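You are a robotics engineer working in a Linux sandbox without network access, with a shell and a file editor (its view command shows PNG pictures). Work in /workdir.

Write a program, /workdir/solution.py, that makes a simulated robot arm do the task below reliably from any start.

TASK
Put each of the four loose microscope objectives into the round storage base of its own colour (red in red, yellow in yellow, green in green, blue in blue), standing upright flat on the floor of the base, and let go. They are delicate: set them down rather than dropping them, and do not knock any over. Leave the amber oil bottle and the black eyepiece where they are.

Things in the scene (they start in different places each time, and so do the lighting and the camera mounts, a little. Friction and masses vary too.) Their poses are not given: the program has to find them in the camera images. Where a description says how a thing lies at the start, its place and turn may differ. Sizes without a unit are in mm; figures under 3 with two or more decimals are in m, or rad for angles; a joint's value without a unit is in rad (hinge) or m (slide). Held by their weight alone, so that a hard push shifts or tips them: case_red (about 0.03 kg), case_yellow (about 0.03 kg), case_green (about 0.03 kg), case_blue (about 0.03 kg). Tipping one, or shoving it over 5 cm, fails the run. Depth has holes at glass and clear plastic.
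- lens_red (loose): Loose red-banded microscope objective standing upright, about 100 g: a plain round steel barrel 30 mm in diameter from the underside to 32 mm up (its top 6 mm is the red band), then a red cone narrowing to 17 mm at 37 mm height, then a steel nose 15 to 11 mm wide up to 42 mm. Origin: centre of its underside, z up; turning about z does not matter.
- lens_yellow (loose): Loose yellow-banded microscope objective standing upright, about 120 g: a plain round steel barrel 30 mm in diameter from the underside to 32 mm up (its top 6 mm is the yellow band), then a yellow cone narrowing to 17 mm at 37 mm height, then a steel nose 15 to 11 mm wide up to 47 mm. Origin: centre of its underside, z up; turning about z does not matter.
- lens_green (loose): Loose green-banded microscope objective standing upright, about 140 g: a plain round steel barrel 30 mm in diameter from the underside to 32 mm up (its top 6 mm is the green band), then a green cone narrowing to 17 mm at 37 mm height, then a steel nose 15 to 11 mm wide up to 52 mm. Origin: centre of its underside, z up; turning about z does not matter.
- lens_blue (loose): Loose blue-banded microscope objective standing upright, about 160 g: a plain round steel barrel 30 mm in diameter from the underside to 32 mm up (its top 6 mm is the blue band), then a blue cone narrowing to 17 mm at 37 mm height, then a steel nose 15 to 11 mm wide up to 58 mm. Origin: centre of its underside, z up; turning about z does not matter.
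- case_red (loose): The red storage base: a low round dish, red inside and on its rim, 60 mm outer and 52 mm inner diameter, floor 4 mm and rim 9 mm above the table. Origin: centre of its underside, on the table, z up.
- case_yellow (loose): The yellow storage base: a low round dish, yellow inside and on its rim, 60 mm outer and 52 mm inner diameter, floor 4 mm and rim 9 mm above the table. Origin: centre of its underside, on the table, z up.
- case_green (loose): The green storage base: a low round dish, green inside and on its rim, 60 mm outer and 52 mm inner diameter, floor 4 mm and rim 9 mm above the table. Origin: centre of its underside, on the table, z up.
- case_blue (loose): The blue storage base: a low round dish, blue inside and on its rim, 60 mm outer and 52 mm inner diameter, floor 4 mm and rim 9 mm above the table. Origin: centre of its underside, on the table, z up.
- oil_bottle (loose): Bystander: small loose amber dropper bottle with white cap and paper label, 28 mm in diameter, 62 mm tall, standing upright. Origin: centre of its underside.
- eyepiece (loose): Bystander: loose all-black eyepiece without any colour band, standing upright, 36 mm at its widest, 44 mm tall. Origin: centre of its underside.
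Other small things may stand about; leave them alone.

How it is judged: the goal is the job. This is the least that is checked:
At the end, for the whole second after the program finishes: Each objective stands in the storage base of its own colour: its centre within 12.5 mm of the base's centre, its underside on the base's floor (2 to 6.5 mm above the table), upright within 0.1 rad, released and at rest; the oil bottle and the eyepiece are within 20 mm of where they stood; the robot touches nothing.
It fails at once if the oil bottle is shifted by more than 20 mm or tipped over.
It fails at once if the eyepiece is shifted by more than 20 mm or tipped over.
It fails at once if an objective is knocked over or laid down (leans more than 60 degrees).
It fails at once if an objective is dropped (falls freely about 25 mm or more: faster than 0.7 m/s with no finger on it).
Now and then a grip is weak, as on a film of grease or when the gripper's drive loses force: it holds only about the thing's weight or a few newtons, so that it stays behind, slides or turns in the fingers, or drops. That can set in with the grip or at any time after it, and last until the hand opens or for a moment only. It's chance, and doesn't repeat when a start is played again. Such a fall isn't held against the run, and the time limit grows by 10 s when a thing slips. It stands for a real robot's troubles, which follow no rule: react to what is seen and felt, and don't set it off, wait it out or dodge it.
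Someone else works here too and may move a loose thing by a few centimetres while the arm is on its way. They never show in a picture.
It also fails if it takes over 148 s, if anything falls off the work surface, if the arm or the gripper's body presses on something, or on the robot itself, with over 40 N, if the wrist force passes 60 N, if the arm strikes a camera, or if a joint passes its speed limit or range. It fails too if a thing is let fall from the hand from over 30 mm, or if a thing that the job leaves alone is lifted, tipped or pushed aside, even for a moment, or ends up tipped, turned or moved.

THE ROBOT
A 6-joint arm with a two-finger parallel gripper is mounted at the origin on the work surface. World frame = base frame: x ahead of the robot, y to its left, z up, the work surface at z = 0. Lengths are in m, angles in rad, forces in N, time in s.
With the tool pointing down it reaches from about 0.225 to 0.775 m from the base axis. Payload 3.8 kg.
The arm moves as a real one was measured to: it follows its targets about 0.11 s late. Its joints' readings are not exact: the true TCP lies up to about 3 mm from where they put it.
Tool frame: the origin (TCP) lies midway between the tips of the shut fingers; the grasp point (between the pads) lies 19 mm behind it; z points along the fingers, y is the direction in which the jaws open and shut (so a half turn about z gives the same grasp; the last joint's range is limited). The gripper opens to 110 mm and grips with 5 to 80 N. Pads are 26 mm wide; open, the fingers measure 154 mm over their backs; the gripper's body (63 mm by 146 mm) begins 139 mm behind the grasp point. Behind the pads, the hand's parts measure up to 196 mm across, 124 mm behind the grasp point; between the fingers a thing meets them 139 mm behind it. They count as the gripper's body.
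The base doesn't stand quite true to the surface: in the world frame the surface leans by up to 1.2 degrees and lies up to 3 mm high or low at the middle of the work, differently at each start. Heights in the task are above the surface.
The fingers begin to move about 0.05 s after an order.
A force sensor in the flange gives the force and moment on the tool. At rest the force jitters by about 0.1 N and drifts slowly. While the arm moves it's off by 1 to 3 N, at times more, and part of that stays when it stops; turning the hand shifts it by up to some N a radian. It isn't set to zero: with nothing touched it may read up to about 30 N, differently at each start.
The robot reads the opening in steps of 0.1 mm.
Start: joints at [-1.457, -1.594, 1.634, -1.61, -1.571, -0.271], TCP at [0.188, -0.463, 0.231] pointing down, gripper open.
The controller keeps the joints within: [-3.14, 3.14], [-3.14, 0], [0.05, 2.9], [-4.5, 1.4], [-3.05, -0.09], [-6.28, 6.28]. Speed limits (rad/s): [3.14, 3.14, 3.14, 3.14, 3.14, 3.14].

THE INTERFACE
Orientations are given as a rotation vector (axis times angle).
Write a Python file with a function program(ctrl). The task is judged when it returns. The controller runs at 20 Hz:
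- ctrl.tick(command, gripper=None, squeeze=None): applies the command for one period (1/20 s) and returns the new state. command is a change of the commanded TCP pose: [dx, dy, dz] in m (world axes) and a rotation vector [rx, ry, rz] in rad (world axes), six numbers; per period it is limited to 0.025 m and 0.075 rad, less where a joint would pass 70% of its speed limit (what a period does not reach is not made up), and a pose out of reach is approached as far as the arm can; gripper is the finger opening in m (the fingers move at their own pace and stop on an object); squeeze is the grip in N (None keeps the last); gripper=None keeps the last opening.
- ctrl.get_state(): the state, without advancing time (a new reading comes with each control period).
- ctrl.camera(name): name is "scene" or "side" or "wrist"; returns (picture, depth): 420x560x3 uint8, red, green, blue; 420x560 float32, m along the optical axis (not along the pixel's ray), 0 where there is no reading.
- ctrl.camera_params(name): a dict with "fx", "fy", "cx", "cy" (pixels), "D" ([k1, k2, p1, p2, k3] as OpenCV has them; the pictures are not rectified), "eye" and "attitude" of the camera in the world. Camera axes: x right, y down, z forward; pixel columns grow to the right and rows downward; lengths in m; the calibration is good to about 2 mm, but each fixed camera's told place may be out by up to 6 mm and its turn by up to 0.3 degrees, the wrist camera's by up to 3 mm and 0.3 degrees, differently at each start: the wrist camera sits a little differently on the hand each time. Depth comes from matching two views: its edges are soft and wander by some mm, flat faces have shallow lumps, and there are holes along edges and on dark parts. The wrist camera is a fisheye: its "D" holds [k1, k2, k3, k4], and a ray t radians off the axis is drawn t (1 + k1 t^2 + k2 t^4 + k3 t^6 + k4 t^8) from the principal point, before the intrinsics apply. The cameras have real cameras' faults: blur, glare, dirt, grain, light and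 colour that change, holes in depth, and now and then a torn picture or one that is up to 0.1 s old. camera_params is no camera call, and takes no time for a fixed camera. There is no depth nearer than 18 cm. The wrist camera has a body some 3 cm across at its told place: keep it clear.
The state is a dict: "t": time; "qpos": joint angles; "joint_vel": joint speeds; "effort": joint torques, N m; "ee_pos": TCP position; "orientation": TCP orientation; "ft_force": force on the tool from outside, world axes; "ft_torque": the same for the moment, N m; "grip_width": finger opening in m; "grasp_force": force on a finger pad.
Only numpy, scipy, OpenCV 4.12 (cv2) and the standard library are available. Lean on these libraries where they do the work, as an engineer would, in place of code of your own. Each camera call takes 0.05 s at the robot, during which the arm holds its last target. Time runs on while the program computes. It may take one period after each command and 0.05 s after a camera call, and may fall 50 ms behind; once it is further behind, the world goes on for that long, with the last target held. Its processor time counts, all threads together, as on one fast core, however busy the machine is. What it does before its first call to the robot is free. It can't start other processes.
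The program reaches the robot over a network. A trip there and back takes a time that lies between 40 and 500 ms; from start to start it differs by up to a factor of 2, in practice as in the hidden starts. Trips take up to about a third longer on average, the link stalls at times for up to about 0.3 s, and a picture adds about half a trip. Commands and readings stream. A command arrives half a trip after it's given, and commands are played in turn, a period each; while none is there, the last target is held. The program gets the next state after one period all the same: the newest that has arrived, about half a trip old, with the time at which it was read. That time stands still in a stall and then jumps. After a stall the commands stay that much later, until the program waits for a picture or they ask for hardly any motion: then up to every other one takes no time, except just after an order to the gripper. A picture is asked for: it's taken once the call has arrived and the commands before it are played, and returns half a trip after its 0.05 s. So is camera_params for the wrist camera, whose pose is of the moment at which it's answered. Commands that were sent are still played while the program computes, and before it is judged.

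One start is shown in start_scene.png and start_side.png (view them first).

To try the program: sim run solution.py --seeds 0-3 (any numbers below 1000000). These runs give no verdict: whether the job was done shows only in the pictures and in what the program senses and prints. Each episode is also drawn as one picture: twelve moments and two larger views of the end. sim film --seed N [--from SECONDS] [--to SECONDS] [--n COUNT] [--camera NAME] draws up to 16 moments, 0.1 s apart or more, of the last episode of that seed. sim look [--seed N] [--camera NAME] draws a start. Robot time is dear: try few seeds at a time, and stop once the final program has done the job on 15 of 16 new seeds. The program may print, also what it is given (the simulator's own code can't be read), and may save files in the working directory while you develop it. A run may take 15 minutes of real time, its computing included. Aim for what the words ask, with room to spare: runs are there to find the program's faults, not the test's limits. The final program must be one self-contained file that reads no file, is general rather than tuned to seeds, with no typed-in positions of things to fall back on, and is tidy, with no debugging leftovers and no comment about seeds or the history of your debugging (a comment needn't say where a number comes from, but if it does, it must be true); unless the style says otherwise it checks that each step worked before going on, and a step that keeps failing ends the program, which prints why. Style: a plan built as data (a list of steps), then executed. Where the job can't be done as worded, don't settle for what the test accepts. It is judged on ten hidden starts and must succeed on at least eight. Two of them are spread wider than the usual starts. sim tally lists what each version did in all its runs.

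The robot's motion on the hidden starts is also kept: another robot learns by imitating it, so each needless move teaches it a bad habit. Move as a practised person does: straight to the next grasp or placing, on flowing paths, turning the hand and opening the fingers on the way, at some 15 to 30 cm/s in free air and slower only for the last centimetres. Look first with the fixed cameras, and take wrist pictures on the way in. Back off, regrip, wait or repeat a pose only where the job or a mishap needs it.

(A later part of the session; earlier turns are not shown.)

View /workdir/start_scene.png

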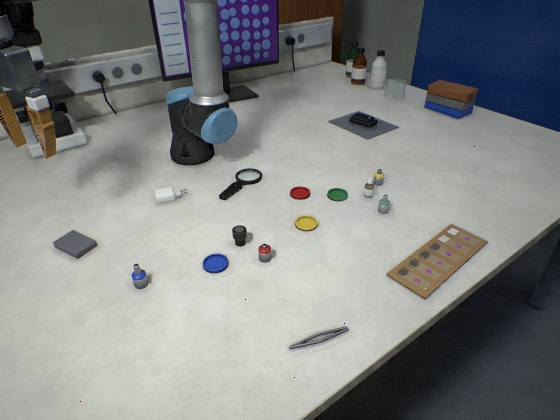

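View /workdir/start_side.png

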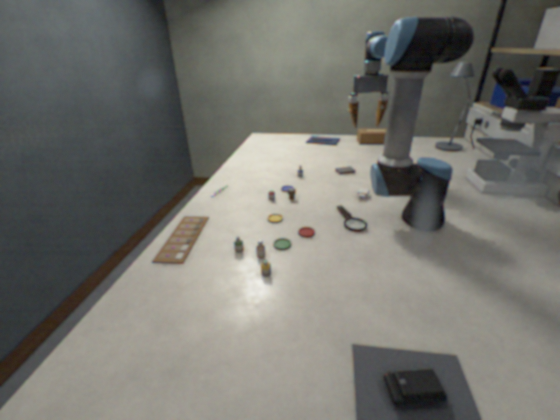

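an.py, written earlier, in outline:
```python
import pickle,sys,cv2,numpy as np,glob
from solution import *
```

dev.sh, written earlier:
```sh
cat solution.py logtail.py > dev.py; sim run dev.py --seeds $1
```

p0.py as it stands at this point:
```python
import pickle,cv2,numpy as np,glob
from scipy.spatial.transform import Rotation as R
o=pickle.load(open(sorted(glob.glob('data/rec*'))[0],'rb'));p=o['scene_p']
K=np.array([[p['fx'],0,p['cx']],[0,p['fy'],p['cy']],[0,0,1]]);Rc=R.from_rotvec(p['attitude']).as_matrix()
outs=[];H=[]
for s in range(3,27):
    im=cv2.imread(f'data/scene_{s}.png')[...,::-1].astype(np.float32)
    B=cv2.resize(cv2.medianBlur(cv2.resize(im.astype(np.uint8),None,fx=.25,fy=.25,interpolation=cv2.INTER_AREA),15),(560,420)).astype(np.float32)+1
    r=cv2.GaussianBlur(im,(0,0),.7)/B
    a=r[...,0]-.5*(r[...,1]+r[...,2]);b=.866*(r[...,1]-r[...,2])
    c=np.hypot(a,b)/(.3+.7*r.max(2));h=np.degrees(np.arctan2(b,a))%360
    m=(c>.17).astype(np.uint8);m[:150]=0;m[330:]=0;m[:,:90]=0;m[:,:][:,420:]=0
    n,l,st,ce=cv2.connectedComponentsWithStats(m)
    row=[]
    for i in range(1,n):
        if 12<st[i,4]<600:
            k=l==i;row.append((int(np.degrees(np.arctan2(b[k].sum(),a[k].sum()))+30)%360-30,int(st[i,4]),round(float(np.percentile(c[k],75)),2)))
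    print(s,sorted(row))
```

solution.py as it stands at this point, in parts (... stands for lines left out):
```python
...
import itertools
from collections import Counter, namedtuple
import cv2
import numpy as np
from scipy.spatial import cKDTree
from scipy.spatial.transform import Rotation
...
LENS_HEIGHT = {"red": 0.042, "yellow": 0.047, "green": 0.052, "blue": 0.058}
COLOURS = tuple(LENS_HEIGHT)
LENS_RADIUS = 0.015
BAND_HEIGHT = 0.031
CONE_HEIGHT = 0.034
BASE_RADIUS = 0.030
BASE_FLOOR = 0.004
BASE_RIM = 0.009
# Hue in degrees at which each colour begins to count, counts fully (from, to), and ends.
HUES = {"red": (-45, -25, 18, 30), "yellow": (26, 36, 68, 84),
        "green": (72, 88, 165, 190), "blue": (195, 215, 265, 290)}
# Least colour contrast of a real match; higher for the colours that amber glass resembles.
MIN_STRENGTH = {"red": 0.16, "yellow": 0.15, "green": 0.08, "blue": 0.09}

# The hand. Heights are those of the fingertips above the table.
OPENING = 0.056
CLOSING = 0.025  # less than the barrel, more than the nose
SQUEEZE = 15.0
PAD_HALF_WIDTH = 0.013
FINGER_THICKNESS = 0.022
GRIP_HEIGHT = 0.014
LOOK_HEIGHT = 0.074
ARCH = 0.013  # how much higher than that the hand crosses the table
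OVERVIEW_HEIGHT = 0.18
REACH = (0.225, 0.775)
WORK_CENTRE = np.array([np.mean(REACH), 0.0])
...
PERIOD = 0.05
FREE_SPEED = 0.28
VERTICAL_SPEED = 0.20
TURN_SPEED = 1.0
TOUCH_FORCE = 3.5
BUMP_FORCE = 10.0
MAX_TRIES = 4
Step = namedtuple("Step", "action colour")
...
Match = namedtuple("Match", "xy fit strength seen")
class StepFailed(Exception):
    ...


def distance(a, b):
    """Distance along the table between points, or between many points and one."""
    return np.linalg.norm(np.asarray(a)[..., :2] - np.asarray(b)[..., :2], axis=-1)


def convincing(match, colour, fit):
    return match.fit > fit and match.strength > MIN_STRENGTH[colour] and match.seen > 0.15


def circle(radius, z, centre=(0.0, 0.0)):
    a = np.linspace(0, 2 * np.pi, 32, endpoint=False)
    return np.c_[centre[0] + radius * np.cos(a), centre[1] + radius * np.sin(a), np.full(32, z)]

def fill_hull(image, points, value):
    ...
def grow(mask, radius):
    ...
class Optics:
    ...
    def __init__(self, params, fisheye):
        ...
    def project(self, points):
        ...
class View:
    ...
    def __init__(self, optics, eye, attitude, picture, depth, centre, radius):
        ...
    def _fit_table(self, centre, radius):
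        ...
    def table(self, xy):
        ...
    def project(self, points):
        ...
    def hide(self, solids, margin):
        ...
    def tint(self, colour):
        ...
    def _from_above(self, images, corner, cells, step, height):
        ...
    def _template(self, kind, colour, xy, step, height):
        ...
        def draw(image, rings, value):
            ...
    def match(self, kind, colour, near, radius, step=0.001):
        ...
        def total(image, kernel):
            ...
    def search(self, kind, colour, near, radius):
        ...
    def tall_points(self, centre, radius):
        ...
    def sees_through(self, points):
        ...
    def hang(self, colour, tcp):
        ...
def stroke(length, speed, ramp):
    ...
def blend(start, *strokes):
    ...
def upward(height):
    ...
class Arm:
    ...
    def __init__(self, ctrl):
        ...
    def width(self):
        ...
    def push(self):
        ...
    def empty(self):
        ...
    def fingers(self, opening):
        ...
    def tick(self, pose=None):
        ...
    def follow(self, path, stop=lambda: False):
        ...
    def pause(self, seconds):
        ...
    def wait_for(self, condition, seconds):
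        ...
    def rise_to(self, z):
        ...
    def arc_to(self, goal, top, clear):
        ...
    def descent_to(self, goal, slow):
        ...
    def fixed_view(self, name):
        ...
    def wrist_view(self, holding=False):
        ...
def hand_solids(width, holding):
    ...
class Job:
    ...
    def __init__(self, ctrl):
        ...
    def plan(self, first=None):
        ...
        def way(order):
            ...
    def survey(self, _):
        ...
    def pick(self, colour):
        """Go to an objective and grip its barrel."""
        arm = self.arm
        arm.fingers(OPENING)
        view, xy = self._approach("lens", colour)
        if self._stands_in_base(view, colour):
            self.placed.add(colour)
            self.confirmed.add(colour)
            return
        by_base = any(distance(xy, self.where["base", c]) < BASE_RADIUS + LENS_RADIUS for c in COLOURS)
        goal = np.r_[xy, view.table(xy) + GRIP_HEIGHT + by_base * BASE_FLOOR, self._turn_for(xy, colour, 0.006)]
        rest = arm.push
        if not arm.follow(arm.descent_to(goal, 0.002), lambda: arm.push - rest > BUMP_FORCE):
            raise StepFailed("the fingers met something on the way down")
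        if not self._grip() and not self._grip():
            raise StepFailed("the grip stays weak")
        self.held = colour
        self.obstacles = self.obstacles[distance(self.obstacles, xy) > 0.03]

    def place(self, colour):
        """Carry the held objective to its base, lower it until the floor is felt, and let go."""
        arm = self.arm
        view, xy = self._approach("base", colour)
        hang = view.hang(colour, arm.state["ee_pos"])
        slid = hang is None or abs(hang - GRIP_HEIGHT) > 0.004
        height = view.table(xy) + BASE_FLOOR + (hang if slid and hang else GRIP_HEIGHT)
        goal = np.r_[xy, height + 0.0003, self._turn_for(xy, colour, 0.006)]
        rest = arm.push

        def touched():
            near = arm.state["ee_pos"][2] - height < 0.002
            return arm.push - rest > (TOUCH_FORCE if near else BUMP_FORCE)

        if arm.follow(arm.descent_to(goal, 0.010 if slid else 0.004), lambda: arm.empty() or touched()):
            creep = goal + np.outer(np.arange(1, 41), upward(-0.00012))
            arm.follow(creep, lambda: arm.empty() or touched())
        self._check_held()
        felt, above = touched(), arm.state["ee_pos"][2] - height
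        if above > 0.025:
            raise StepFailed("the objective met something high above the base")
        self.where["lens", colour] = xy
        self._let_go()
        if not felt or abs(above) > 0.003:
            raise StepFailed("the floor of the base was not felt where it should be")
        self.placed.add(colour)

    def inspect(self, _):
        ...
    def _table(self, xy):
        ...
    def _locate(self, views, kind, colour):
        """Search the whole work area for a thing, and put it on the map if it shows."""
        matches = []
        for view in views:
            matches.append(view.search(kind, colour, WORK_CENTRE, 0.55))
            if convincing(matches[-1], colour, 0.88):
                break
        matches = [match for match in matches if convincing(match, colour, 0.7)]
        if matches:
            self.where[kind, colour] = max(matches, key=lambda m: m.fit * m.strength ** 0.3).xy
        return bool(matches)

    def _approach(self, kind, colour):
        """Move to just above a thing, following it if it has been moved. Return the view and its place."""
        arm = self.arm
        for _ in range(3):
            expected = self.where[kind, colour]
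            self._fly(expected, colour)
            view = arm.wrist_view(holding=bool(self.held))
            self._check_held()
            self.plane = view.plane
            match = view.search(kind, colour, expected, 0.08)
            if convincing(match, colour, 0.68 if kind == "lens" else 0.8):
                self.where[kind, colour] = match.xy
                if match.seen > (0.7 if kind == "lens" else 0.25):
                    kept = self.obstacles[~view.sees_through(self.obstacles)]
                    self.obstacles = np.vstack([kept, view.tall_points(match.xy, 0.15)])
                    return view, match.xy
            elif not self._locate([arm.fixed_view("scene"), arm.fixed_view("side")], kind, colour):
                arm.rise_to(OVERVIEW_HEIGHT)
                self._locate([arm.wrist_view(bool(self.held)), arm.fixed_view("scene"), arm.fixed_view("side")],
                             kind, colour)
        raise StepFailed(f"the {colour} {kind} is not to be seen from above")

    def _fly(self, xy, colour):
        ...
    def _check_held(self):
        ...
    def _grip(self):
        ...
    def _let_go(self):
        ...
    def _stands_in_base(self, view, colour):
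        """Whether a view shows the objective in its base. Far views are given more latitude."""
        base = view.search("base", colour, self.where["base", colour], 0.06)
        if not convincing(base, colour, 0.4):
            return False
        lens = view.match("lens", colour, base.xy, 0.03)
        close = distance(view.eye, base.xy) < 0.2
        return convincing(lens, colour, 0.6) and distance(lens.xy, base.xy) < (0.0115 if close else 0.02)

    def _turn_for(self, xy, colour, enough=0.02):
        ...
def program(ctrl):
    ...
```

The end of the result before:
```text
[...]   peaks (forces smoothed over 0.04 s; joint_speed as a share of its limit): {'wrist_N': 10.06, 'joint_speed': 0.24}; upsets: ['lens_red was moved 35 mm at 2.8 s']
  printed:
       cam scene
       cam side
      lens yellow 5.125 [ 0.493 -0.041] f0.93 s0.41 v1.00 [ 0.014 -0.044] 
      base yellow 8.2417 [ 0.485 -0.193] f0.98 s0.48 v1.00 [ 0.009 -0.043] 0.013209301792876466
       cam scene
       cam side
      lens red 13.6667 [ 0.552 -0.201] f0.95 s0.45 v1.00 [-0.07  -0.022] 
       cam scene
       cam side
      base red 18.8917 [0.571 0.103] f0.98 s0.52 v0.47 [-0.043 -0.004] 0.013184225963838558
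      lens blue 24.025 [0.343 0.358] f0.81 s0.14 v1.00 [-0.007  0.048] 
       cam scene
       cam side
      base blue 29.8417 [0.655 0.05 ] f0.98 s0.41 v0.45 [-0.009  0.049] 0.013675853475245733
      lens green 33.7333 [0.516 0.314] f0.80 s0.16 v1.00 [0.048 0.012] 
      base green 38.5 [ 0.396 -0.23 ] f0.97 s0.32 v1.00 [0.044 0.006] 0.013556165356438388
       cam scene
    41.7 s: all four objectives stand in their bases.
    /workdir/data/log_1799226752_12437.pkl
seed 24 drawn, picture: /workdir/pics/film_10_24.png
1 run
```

```bash
cd /workdir; python3 - <<'E'
from an import *
L=pickle.load(open(sorted(glob.glob('data/log*'))[-1],'rb'));T=[]
for n,v,st in views(L):
    if n=='scene' and st['t']<2: print([v.search('lens',c,WORK_CENTRE,.55).xy.round(3) for c in COLOURS])
    for t,c,xy in((24.025,'blue',(.343,.358)),(33.7333,'green',(.516,.314)),(5.125,'yellow',(.493,-.041))):
        if abs(st['t']-t)<.05:
            u=v.project(np.array([[*xy,v.table(xy)+.031]]))[0].astype(int);sl=np.s_[u[1]-40:u[1]+40,u[0]-40:u[0]+40]
            h=cv2.applyColorMap(np.clip((v.height+.01)/.07*255,0,255).astype(np.uint8),cv2.COLORMAP_TURBO);h[~v.measured]=0
            ti=cv2.cvtColor(np.clip(v.tint(c)*600,0,255).astype(np.uint8),8)
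            ims=[cv2.resize(np.ascontiguousarray(i[sl]),None,fx=4,fy=4,interpolation=0) for i in(v.picture[...,::-1],h,ti)]
            for i in ims:cv2.drawMarker(i,(162,162),(255,255,255))
            T.append(np.hstack(ims))
cv2.imwrite('pics/a.png',np.vstack(T))
E
```

View /workdir/pics/a.png

```text
[array([ 0.578, -0.188]), array([ 0.488, -0.041]), array([0.512, 0.311]), array([0.341, 0.354])]
```

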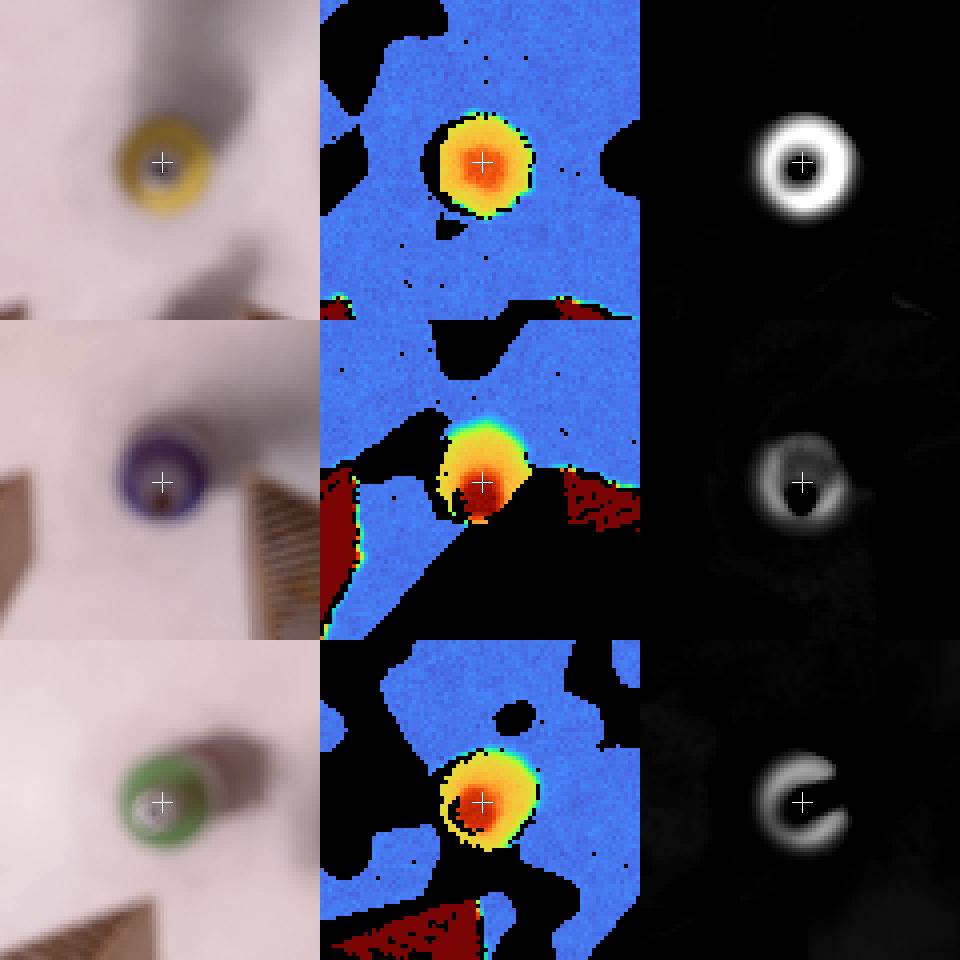

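```bash
cd /workdir; python3 - <<'E'
s=open('solution.py').read()
def rep(a,b):
    global s
    assert s.count(a)==1,a
    s=s.replace(a,b)
rep('"green": (72, 88, 165, 190), "blue": (195, 215, 265, 290)','"green": (64, 84, 165, 190), "blue": (195, 215, 275, 305)')
rep('''        arm = self.arm
        for _ in range(3):
''','''        arm, located = self.arm, False
        for _ in range(3):
''')
a=s.index('            if convincing(match, colour, 0.68');b=s.index('        raise StepFailed(f"the {colour} {kind} is not to be seen')
s=s[:a]+'''            # A faint match will do where the fixed cameras have just shown the thing.
            backed = located and match.fit > 0.55 and distance(match.xy, expected) < 0.015
            if backed or convincing(match, colour, 0.68 if kind == "lens" else 0.8):
                self.where[kind, colour] = match.xy
                if match.seen > (0.7 if kind == "lens" else 0.25):
                    kept = self.obstacles[~view.sees_through(self.obstacles)]
                    self.obstacles = np.vstack([kept, view.tall_points(match.xy, 0.15)])
                    return view, match.xy
                continue
            located = self._locate([arm.fixed_view("scene"), arm.fixed_view("side")], kind, colour)
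            if not located:
                arm.rise_to(OVERVIEW_HEIGHT)
                views = [arm.fixed_view("scene"), arm.fixed_view("side"), arm.wrist_view(bool(self.held))]
                located = self._locate(views, kind, colour)
'''+s[b:]
open('solution.py','w').write(s)
E
seq 27 86 | xargs -P3 -I{} sh -c 'sim look --seed {} >/dev/null; cp pics/look_{}.png data/scene_{}.png'
cat > t4.py <<'E'
from an import *
o=pickle.load(open(sorted(glob.glob('data/rec*'))[0],'rb'));p=o['scene_p'];op=Optics(p,False);R=Rotation.from_rotvec(p['attitude'])
eye=p['eye']-[0,0,.025]
dz=(op.rays@R.as_matrix().T)[...,2];d=np.where(dz<-.05,-eye[2]/np.minimum(dz,-.05),0).astype(np.float32)
A=[];bad=[]
for s in range(3,87):
    im=cv2.imread(f'data/scene_{s}.png')
    if im is None: continue
    v=View(op,eye,R,np.ascontiguousarray(im[...,::-1]),d,WORK_CENTRE,.35);v.tint('red');v.measured[:]=False
    ms={(k,c):v.search(k,c,WORK_CENTRE,.55) for k in('lens','base') for c in COLOURS}
    A.append([(m.fit,m.strength) for m in ms.values()])
    b=[(k,'%.2f %.2f'%(m.fit,m.strength)) for k,m in ms.items() if m.fit<.8 or m.strength<1.25*MIN_STRENGTH[k[1]]]
    if b:
        print(s,b)
        for (k,c),m in ms.items():
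            u=v.project(np.array([[*m.xy,.031 if k=='lens' else .009]]))[0].astype(int);cv2.putText(im,c[0].upper() if k=='base' else c[0],tuple(u+[8,-4]),0,.45,(255,255,255))
        bad.append(cv2.resize(im[130:340,90:470],None,fx=1.5,fy=1.5))
print(np.percentile(np.array(A),[0,5,50],axis=0).round(2).transpose(2,0,1))
bad=bad[:12]
while len(bad)%3:bad.append(bad[0]*0)
cv2.imwrite('pics/a.png',np.vstack([np.hstack(bad[i:i+3]) for i in range(0,len(bad),3)]))
E
python3 t4.py
```

View /workdir/pics/a.png

```text
40 [(('lens', 'green'), '0.63 0.25'), (('lens', 'blue'), '0.68 0.27')]
44 [(('lens', 'green'), '0.78 0.25'), (('base', 'green'), '0.77 0.19')]
51 [(('lens', 'yellow'), '0.94 0.16'), (('base', 'yellow'), '0.87 0.09')]
56 [(('lens', 'green'), '0.92 0.10'), (('base', 'red'), '0.94 0.20'), (('base', 'yellow'), '0.85 0.16')]
83 [(('lens', 'red'), '0.94 0.19'), (('lens', 'green'), '0.63 0.21')]
[[[0.87 0.81 0.63 0.68 0.93 0.85 0.77 0.87]
  [0.93 0.93 0.9  0.9  0.94 0.9  0.91 0.94]
  [0.95 0.96 0.95 0.94 0.96 0.96 0.96 0.96]]

 [[0.19 0.16 0.1  0.15 0.2  0.09 0.13 0.2 ]
  [0.27 0.3  0.17 0.2  0.28 0.27 0.22 0.25]
  [0.45 0.42 0.25 0.37 0.55 0.47 0.33 0.44]]]
cp: cannot stat 'pics/look_29.png': No such file or directory
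[ WARN:0@9.421] global loadsave.cpp:275 findDecoder imread_('data/scene_29.png'): can't open/read file: check file path/integrity
```

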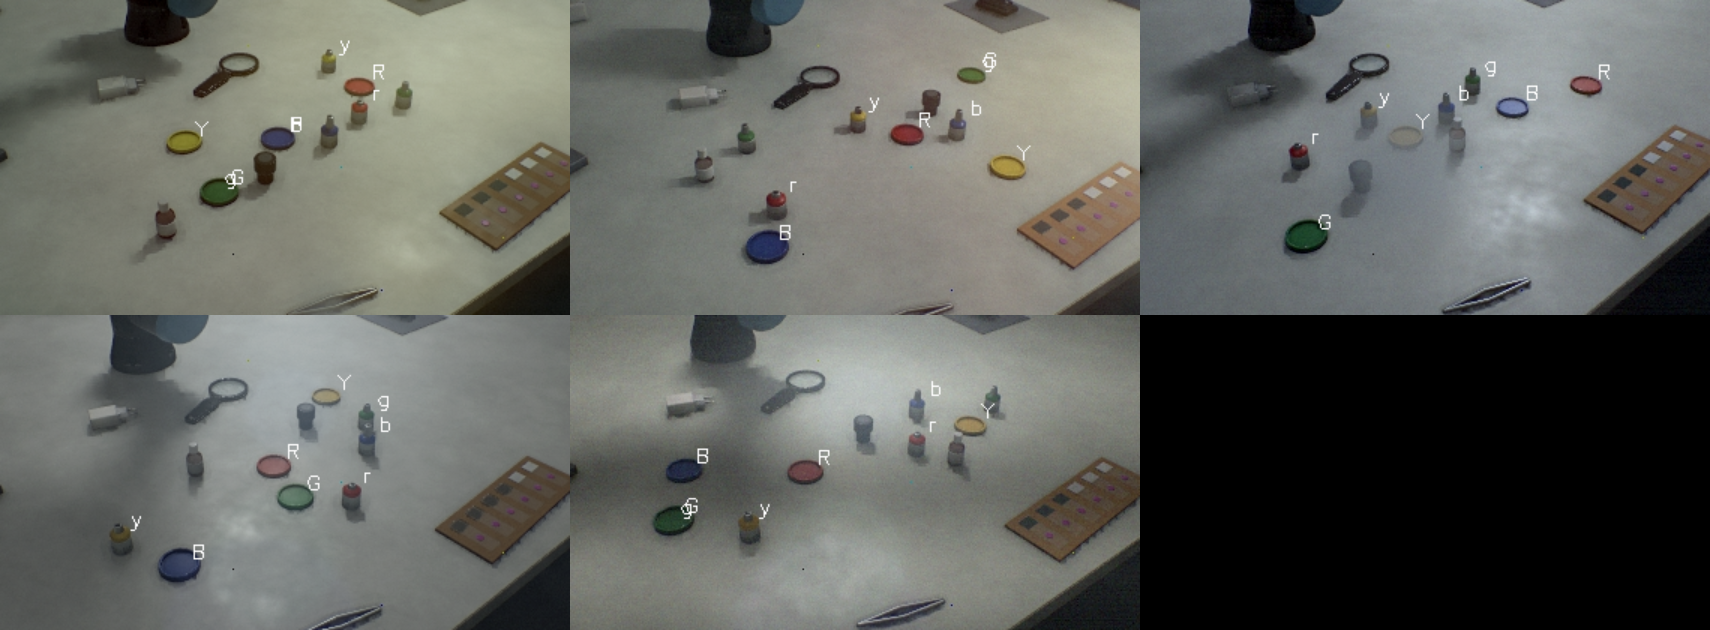

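```bash
cd /workdir; python3 - <<'E'
s=open('solution.py').read()
def rep(a,b):
    global s
    assert s.count(a)==1,a
    s=s.replace(a,b)
rep('''# Least colour contrast of a real match; higher for the colours that amber glass resembles.
MIN_STRENGTH = {"red": 0.16, "yellow": 0.15, "green": 0.08, "blue": 0.09}
''','''# Least colour contrast of a real match; higher for the objectives that the amber bottle resembles.
MIN_STRENGTH = 0.07
LOOKALIKE_STRENGTH = {("lens", "red"): 0.16, ("lens", "yellow"): 0.14}
''')
rep('''def convincing(match, colour, fit):
    return match.fit > fit and match.strength > MIN_STRENGTH[colour] and match.seen > 0.15
''','''def convincing(match, fit, thing=None):
    strength = LOOKALIKE_STRENGTH.get(thing, MIN_STRENGTH)
    return match.fit > fit and match.strength > strength and match.seen > 0.15
''')
rep('convincing(matches[-1], colour, 0.88)','convincing(matches[-1], 0.88, (kind, colour))')
rep('convincing(match, colour, 0.7)','convincing(match, 0.7, (kind, colour))')
rep('convincing(match, colour, 0.68 if kind == "lens" else 0.8)','convincing(match, 0.68 if kind == "lens" else 0.8, (kind, colour))')
rep('convincing(base, colour, 0.4)','convincing(base, 0.4)')
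rep('convincing(lens, colour, 0.6)','convincing(lens, 0.6)')
rep('located and match.fit > 0.55 and distance','located and match.fit > 0.55 and match.strength > 0.03 and distance')
open('solution.py','w').write(s)
E
cat > inject.py <<'E'

# fault injection: the first two placings are aimed 17 mm off, onto the rim
_ap3=Job._approach;_n=[0]
def _ap4(self,kind,colour):
    v,xy=_ap3(self,kind,colour)
    if kind=='base':
        _n[0]+=1
        if _n[0] in(1,3): xy=xy+(np.array([0,.017]) if _n[0]==1 else np.array([.017,0]))
    return v,xy
Job._approach=_ap4
E
for s in 40 51 83; do sh dev.sh $s; done; cat solution.py logtail.py inject.py > dev.py; sim run dev.py --seeds 25
```

```text
seed 40: ran (29.33 s, 1.13 s of it while the program computed)
  peaks (forces smoothed over 0.04 s; joint_speed as a share of its limit): {'wrist_N': 8.15, 'joint_speed': 0.31}
  printed:
       cam scene
       cam side
      lens yellow 4.3917 [0.374 0.219] f0.96 s0.46 v1.00 [0.002 0.001] 
      lens red 6.0 [0.554 0.147] f0.97 s0.55 v1.00 [ 0.002 -0.002] 
      base red 8.7167 [0.467 0.223] f0.98 s0.55 v0.46 [-0.004  0.002] 0.013170169098402407
      lens green 11.7833 [0.563 0.251] f0.91 s0.25 v1.00 [0.002 0.004] 
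    13.7 s: place green failed: the objective slipped out of the fingers
      lens green 14.6917 [0.565 0.252] f0.91 s0.24 v1.00 [0.002 0.001] 
      base green 18.5417 [ 0.585 -0.167] f0.98 s0.33 v0.53 [-0.001 -0.001] 0.013801182478232879
      lens blue 22.2667 [0.579 0.058] f0.92 s0.40 v1.00 [0.004 0.004] 
      base blue 24.9583 [ 0.519 -0.011] f0.98 s0.47 v0.63 [ 0.004 -0.005] 0.013182962892968664
       cam scene
    27.9 s: all four objectives stand in their bases.
    /workdir/data/log_1799226980_17826.pkl
seed 40 drawn, picture: /workdir/pics/film_11_40.png
1 run
seed 51: ran (35.76 s, 0.96 s of it while the program computed)
  peaks (forces smoothed over 0.04 s; joint_speed as a share of its limit): {'wrist_N': 35.09, 'joint_speed': 0.27}
  printed:
       cam scene
       cam side
      lens yellow 4.0833 [ 0.431 -0.05 ] f0.96 s0.35 v1.00 [0.009 0.006] 
      base yellow 7.0 [ 0.511 -0.028] f0.99 s0.42 v0.44 [0.008 0.007] 0.017090466722416806
    8.5 s: place yellow failed: the floor of the base was not felt where it should be
      lens yellow 9.825 [ 0.514 -0.026] f0.72 s0.35 v1.00 [0.002 0.002] 
      lens blue 11.225 [0.511 0.065] f0.91 s0.34 v1.00 [0.006 0.008] 
      base blue 14.275 [0.563 0.181] f0.99 s0.42 v0.33 [0.003 0.01 ] 0.012682055889844196
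      lens green 17.95 [0.467 0.169] f0.92 s0.16 v1.00 [0.007 0.008] 
      base green 22.325 [ 0.61  -0.283] f0.99 s0.24 v0.41 [0.004 0.007] 0.01283398218072021
      lens red 26.1917 [ 0.454 -0.204] f0.95 s0.41 v1.00 [0.006 0.007] 
      base red 30.8167 [0.601 0.348] f0.99 s0.52 v0.27 [0.004 0.013] 0.015469430939058199
       cam scene
    34.3 s: all four objectives stand in their bases.
    /workdir/data/log_1799227035_19126.pkl
seed 51 drawn, picture: /workdir/pics/film_12_51.png
1 run
seed 83: ran (36.76 s, 1.28 s of it while the program computed)
  peaks (forces smoothed over 0.04 s; joint_speed as a share of its limit): {'wrist_N': 8.7, 'joint_speed': 0.24}; upsets: ['lens_red was moved 24 mm at 3.2 s']
  printed:
       cam scene
       cam side
      lens red 4.1833 [0.565 0.113] f0.95 s0.50 v1.00 [-0.016  0.019] 
      base red 7.475 [ 0.523 -0.099] f0.99 s0.53 v0.41 [-0.007  0.004] 0.013420584166235663
      lens blue 11.15 [0.487 0.181] f0.93 s0.43 v1.00 [0.    0.005] 
      base blue 15.15 [ 0.402 -0.266] f0.98 s0.49 v0.41 [-0.009  0.004] 0.013405373184572952
      lens yellow 18.625 [ 0.608 -0.249] f0.95 s0.47 v1.00 [-0.002  0.002] 
      base yellow 22.975 [0.581 0.238] f0.99 s0.47 v0.29 [-0.007  0.009] 0.01308802470839833
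      lens green 25.9083 [0.555 0.322] f0.93 s0.23 v1.00 [0.    0.007] 
      base green 30.6083 [ 0.512 -0.329] f0.97 s0.32 v0.47 [-0.006  0.002] 0.013438670356969051
       cam scene
       cam side
    33.9 s: inspect failed: not seen in its base: blue
      lens blue 35.2667 [ 0.404 -0.266] f0.71 s0.48 v1.00 [0.002 0.   ] 
    35.3 s: all four objectives stand in their bases.
    /workdir/data/log_1799227085_20478.pkl
seed 83 drawn, picture: /workdir/pics/film_13_83.png
1 run
seed 25: ran (36.56 s, 0.99 s of it while the program computed)
  peaks (forces smoothed over 0.04 s; joint_speed as a share of its limit): {'wrist_N': 27.74, 'joint_speed': 0.21}
  printed:
       cam scene
       cam side
      lens green 2.8917 [ 0.44  -0.409] f0.93 s0.31 v1.00 [0.001 0.006] 
      base green 6.8083 [ 0.514 -0.012] f0.98 s0.36 v0.27 [-0.005  0.011] 0.013947125357080203
    8.7 s: place green failed: the floor of the base was not felt where it should be
      lens green 9.875 [0.516 0.001] f0.88 s0.39 v1.00 [ 0.002 -0.004] 
      lens yellow 11.4417 [ 0.495 -0.147] f0.94 s0.52 v1.00 [-0.001  0.007] 
      base yellow 14.8583 [0.642 0.095] f0.97 s0.48 v0.25 [-0.004  0.012] 0.013541680000510578
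      lens red 19.6417 [ 0.558 -0.385] f0.96 s0.60 v1.00 [0.001 0.006] 
      base red 25.1583 [0.454 0.207] f0.99 s0.61 v0.45 [-0.009  0.015] 0.014038860176540852
    26.6 s: place red failed: the floor of the base was not felt where it should be
      lens red 27.8583 [0.463 0.211] f0.79 s0.56 v1.00 [-0.008  0.004] 
      lens blue 29.2583 [0.534 0.318] f0.93 s0.45 v1.00 [-0.001  0.013] 
      base blue 32.2583 [0.579 0.216] f0.94 s0.38 v0.26 [-0.006  0.012] 0.01384020919958448
    35.0 s: all four objectives stand in their bases.
    /workdir/data/log_1799227148_21917.pkl
seed 25 drawn, picture: /workdir/pics/film_14_25.png
1 run
```

```bash
cd /workdir; python3 - <<'E'
from an import *
np.set_printoptions(precision=3, legacy="1.25",suppress=True)
Match.__repr__=lambda m:"%s f%.2f s%.2f v%.2f"%m
ld=lambda n:pickle.load(open(glob.glob(f'data/log*_{n}.pkl')[0],'rb'))
def chk(v,c,b):
    base=v.search('base',c,np.array(b),.06);lens=v.match('lens',c,base.xy,.03);print(c,base,lens,distance(base.xy,lens.xy).round(4),(v.measured&(v.height>.02)&(distance(v.points,lens.xy)<.02)).sum())
V=list(views(ld(17826)));b=V[0][1].search('base','yellow',WORK_CENTRE,.55);print(b);chk(V[2][1],'yellow',b.xy)
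print(83);V=list(views(ld(20478)))
for n,v,st in V[-4:]:print(n,end=' ');chk(v,'blue',(.402,-.266))
print(25);V=list(views(ld(21917)));T=[]
for n,v,st in V:
    for t,c,b in((9.875,'green',(.514,-.012)),(27.858,'red',(.454,.207))):
        if abs(st['t']-t)<.05: chk(v,c,b);T.append(cv2.resize(v.picture[170:270,215:315,::-1],None,fx=5,fy=5,interpolation=2))
cv2.imwrite('pics/a.png',np.hstack(T))
L=ld(19126);p=L['s0']['ee_pos'].copy()
for c,g,s in L['ticks']:
    p+=c[:3]
    if 5<s['t']<8.6:print('%.2f'%s['t'],(p[2]*1e3).round(1),(s['ee_pos'][2]*1e3).round(1),g,'%.1f %.1f'%(s['grip_width']*1e3,s['grasp_force']),s['ft_force'].round(1))
E
```

View /workdir/pics/a.png

```text
[ 0.439 -0.15 ] f0.95 s0.47 v1.00
yellow [ 0.43  -0.146] f0.95 s0.51 v0.73 [ 0.412 -0.147] f0.67 s0.30 v0.68 0.018 0
83
wrist blue [ 0.351 -0.325] f0.05 s0.00 v0.87 [ 0.321 -0.355] f0.00 s0.00 v1.00 0.0424 0
scene blue [ 0.409 -0.27 ] f0.72 s0.17 v0.28 [ 0.427 -0.29 ] f0.47 s0.10 v1.00 0.0269 0
side blue [ 0.396 -0.257] f0.79 s0.15 v0.99 [ 0.4   -0.277] f0.72 s0.14 v1.00 0.0204 26
wrist blue [ 0.401 -0.266] f0.98 s0.45 v0.69 [ 0.404 -0.266] f0.71 s0.48 v1.00 0.003 445
25
green [ 0.514 -0.009] f0.97 s0.37 v0.73 [0.516 0.001] f0.89 s0.39 v1.00 0.0102 434
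red [0.455 0.207] f0.95 s0.56 v0.53 [0.463 0.211] f0.78 s0.56 v1.00 0.0089 438
5.03 10.1 29.1 None 56.0 0.0 [  6.5 -12.7   9.3]
5.08 10.1 22.7 None 56.0 0.0 [  7.5 -11.1   8.8]
5.12 10.1 18.5 None 56.0 0.0 [  7.7 -11.1  10.1]
5.17 10.1 14.7 None 56.0 0.0 [  6.5 -12.   10.3]
5.19 10.1 13.3 None 56.0 0.0 [  6.5 -12.2  10.4]
5.27 10.1 10.9 None 53.0 0.0 [  6.5 -12.2  10.8]
5.30 10.1 10.4 None 44.4 0.0 [  6.2 -11.7  11. ]
5.37 10.1 10.1 None 29.9 0.4 [  6.3 -11.7  10.6]
5.42 10.1 10.1 None 27.6 15.0 [  5.8 -11.5  12. ]
5.46 10.6 10.1 None 27.6 15.0 [  5.8 -11.7  11.9]
5.53 12.9 10.1 None 27.6 15.0 [  5.8 -11.8  12.1]
5.57 17.9 10.1 None 27.6 15.0 [  5.9 -12.1  12.2]
5.61 25.6 10.1 None 27.6 15.0 [  6.  -11.9  11.9]
5.67 35.1 10.1 None 27.6 15.0 [  6.  -11.8  11.9]
5.72 45.1 10.1 None 27.6 15.0 [  5.8 -11.8  11.9]
5.77 55.1 10.1 None 27.6 15.0 [  6.3 -12.   10.3]
5.82 65.1 10.5 None 27.6 15.0 [  6.1 -11.8   9. ]
5.88 74.9 12.5 None 27.6 15.0 [  6.1 -11.9   7.4]
5.92 84.0 15.6 None 27.6 15.0 [  5.9 -11.8   7.2]
5.94 91.2 18.2 None 27.6 15.0 [  5.4 -11.4   7.6]
6.03 95.6 30.8 None 27.6 15.0 [  5.4 -11.8   8.1]
6.08 97.4 40.1 None 27.6 15.0 [  6.  -11.6   9.4]
6.12 97.0 48.3 None 27.6 15.0 [  5.5 -12.2   9.2]
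6.17 95.2 58.2 None 27.6 15.0 [  4.8 -12.    8.7]
6.22 92.5 68.0 None 27.6 15.0 [  4.9 -12.8   9.2]
6.28 89.6 78.8 None 27.6 15.0 [  4.8 -12.5  10.3]
6.31 87.1 84.2 None 27.6 15.0 [  4.5 -13.3  11.1]
6.34 85.7 88.8 None 27.6 15.0 [  3.8 -12.6  11.1]
6.40 85.1 94.3 None 27.5 10.4 [  4.7 -12.3  10.4]
6.45 85.0 96.3 None 27.8 7.8 [  5.9 -11.8  10.6]
6.48 85.0 96.6 None 27.8 7.5 [  6.6 -12.3  11.3]
6.55 85.0 94.8 None 27.3 10.6 [  7.3 -11.7  10.4]
7.06 85.0 84.9 None 26.7 15.0 [  6.2 -11.7   9.7]
7.10 84.7 84.9 None 26.7 15.0 [  6.  -11.8   9.8]
7.16 83.4 84.9 None 26.7 15.0 [  6.1 -11.7   9.6]
7.22 80.4 84.9 None 26.7 15.0 [  6.3 -11.9   9.7]
7.22 75.4 84.9 None 26.7 15.0 [  6.  -11.6   9.4]
7.31 68.7 84.9 None 26.7 15.0 [  6.  -11.9   9.4]
7.37 61.0 84.9 None 26.7 15.0 [  5.7 -12.    9.4]
7.41 53.0 84.9 None 26.7 15.0 [  5.3 -12.2  10. ]
7.47 45.0 84.5 None 26.7 15.0 [  5.4 -12.8   9.9]
7.50 37.2 84.0 None 26.7 15.0 [  5.8 -11.9  10.7]
7.57 30.3 81.2 None 26.7 15.0 [  6.3 -11.4  10.5]
7.62 25.0 77.0 None 26.7 15.0 [  6.2 -11.8  10.4]
7.66 21.3 72.4 None 26.7 15.0 [  6.8 -12.7  11.2]
7.72 19.0 64.4 None 26.7 15.0 [  6.4 -11.2  11.3]
7.77 17.5 56.8 None 26.7 15.0 [  6.4 -12.1  10.6]
7.81 16.4 50.3 None 26.7 15.0 [  6.8 -12.1   9.8]
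7.85 15.7 43.8 None 26.7 15.0 [  7.1 -10.6   8.9]
7.90 15.4 36.4 None 26.7 15.0 [  4.7 -11.7   8.4]
7.95 15.3 30.1 None 26.7 15.0 [  6.2 -11.9   8.8]
8.00 15.2 25.1 None 26.7 15.0 [  6.2 -11.7   8.4]
8.05 15.1 21.5 None 26.7 15.0 [  5.6 -11.9   9. ]
8.12 14.9 18.6 None 26.7 15.0 [  1.7 -11.5  24.8]
8.15 14.9 18.1 0.056 26.7 15.0 [ -0.8 -10.6  33.9]
8.21 14.9 17.6 None 26.8 15.1 [-2.4 -9.8 41.2]
8.26 14.9 17.3 None 26.8 15.1 [-2.8 -9.8 43.5]
8.29 14.9 17.2 None 26.8 15.1 [-3.1 -9.5 43.9]
8.34 14.9 17.1 None 26.8 15.1 [-4.1 -9.7 45.4]
8.42 14.9 16.9 None 26.8 15.1 [ -3.7 -10.   44.8]
8.47 14.9 16.7 None 29.9 0.3 [  6.4 -12.9  11.4]
8.50 14.9 15.8 None 38.5 0.0 [  5.5 -11.6   9.6]
8.56 15.5 15.2 0.056 50.8 0.0 [  6.2 -11.4  10.7]
```

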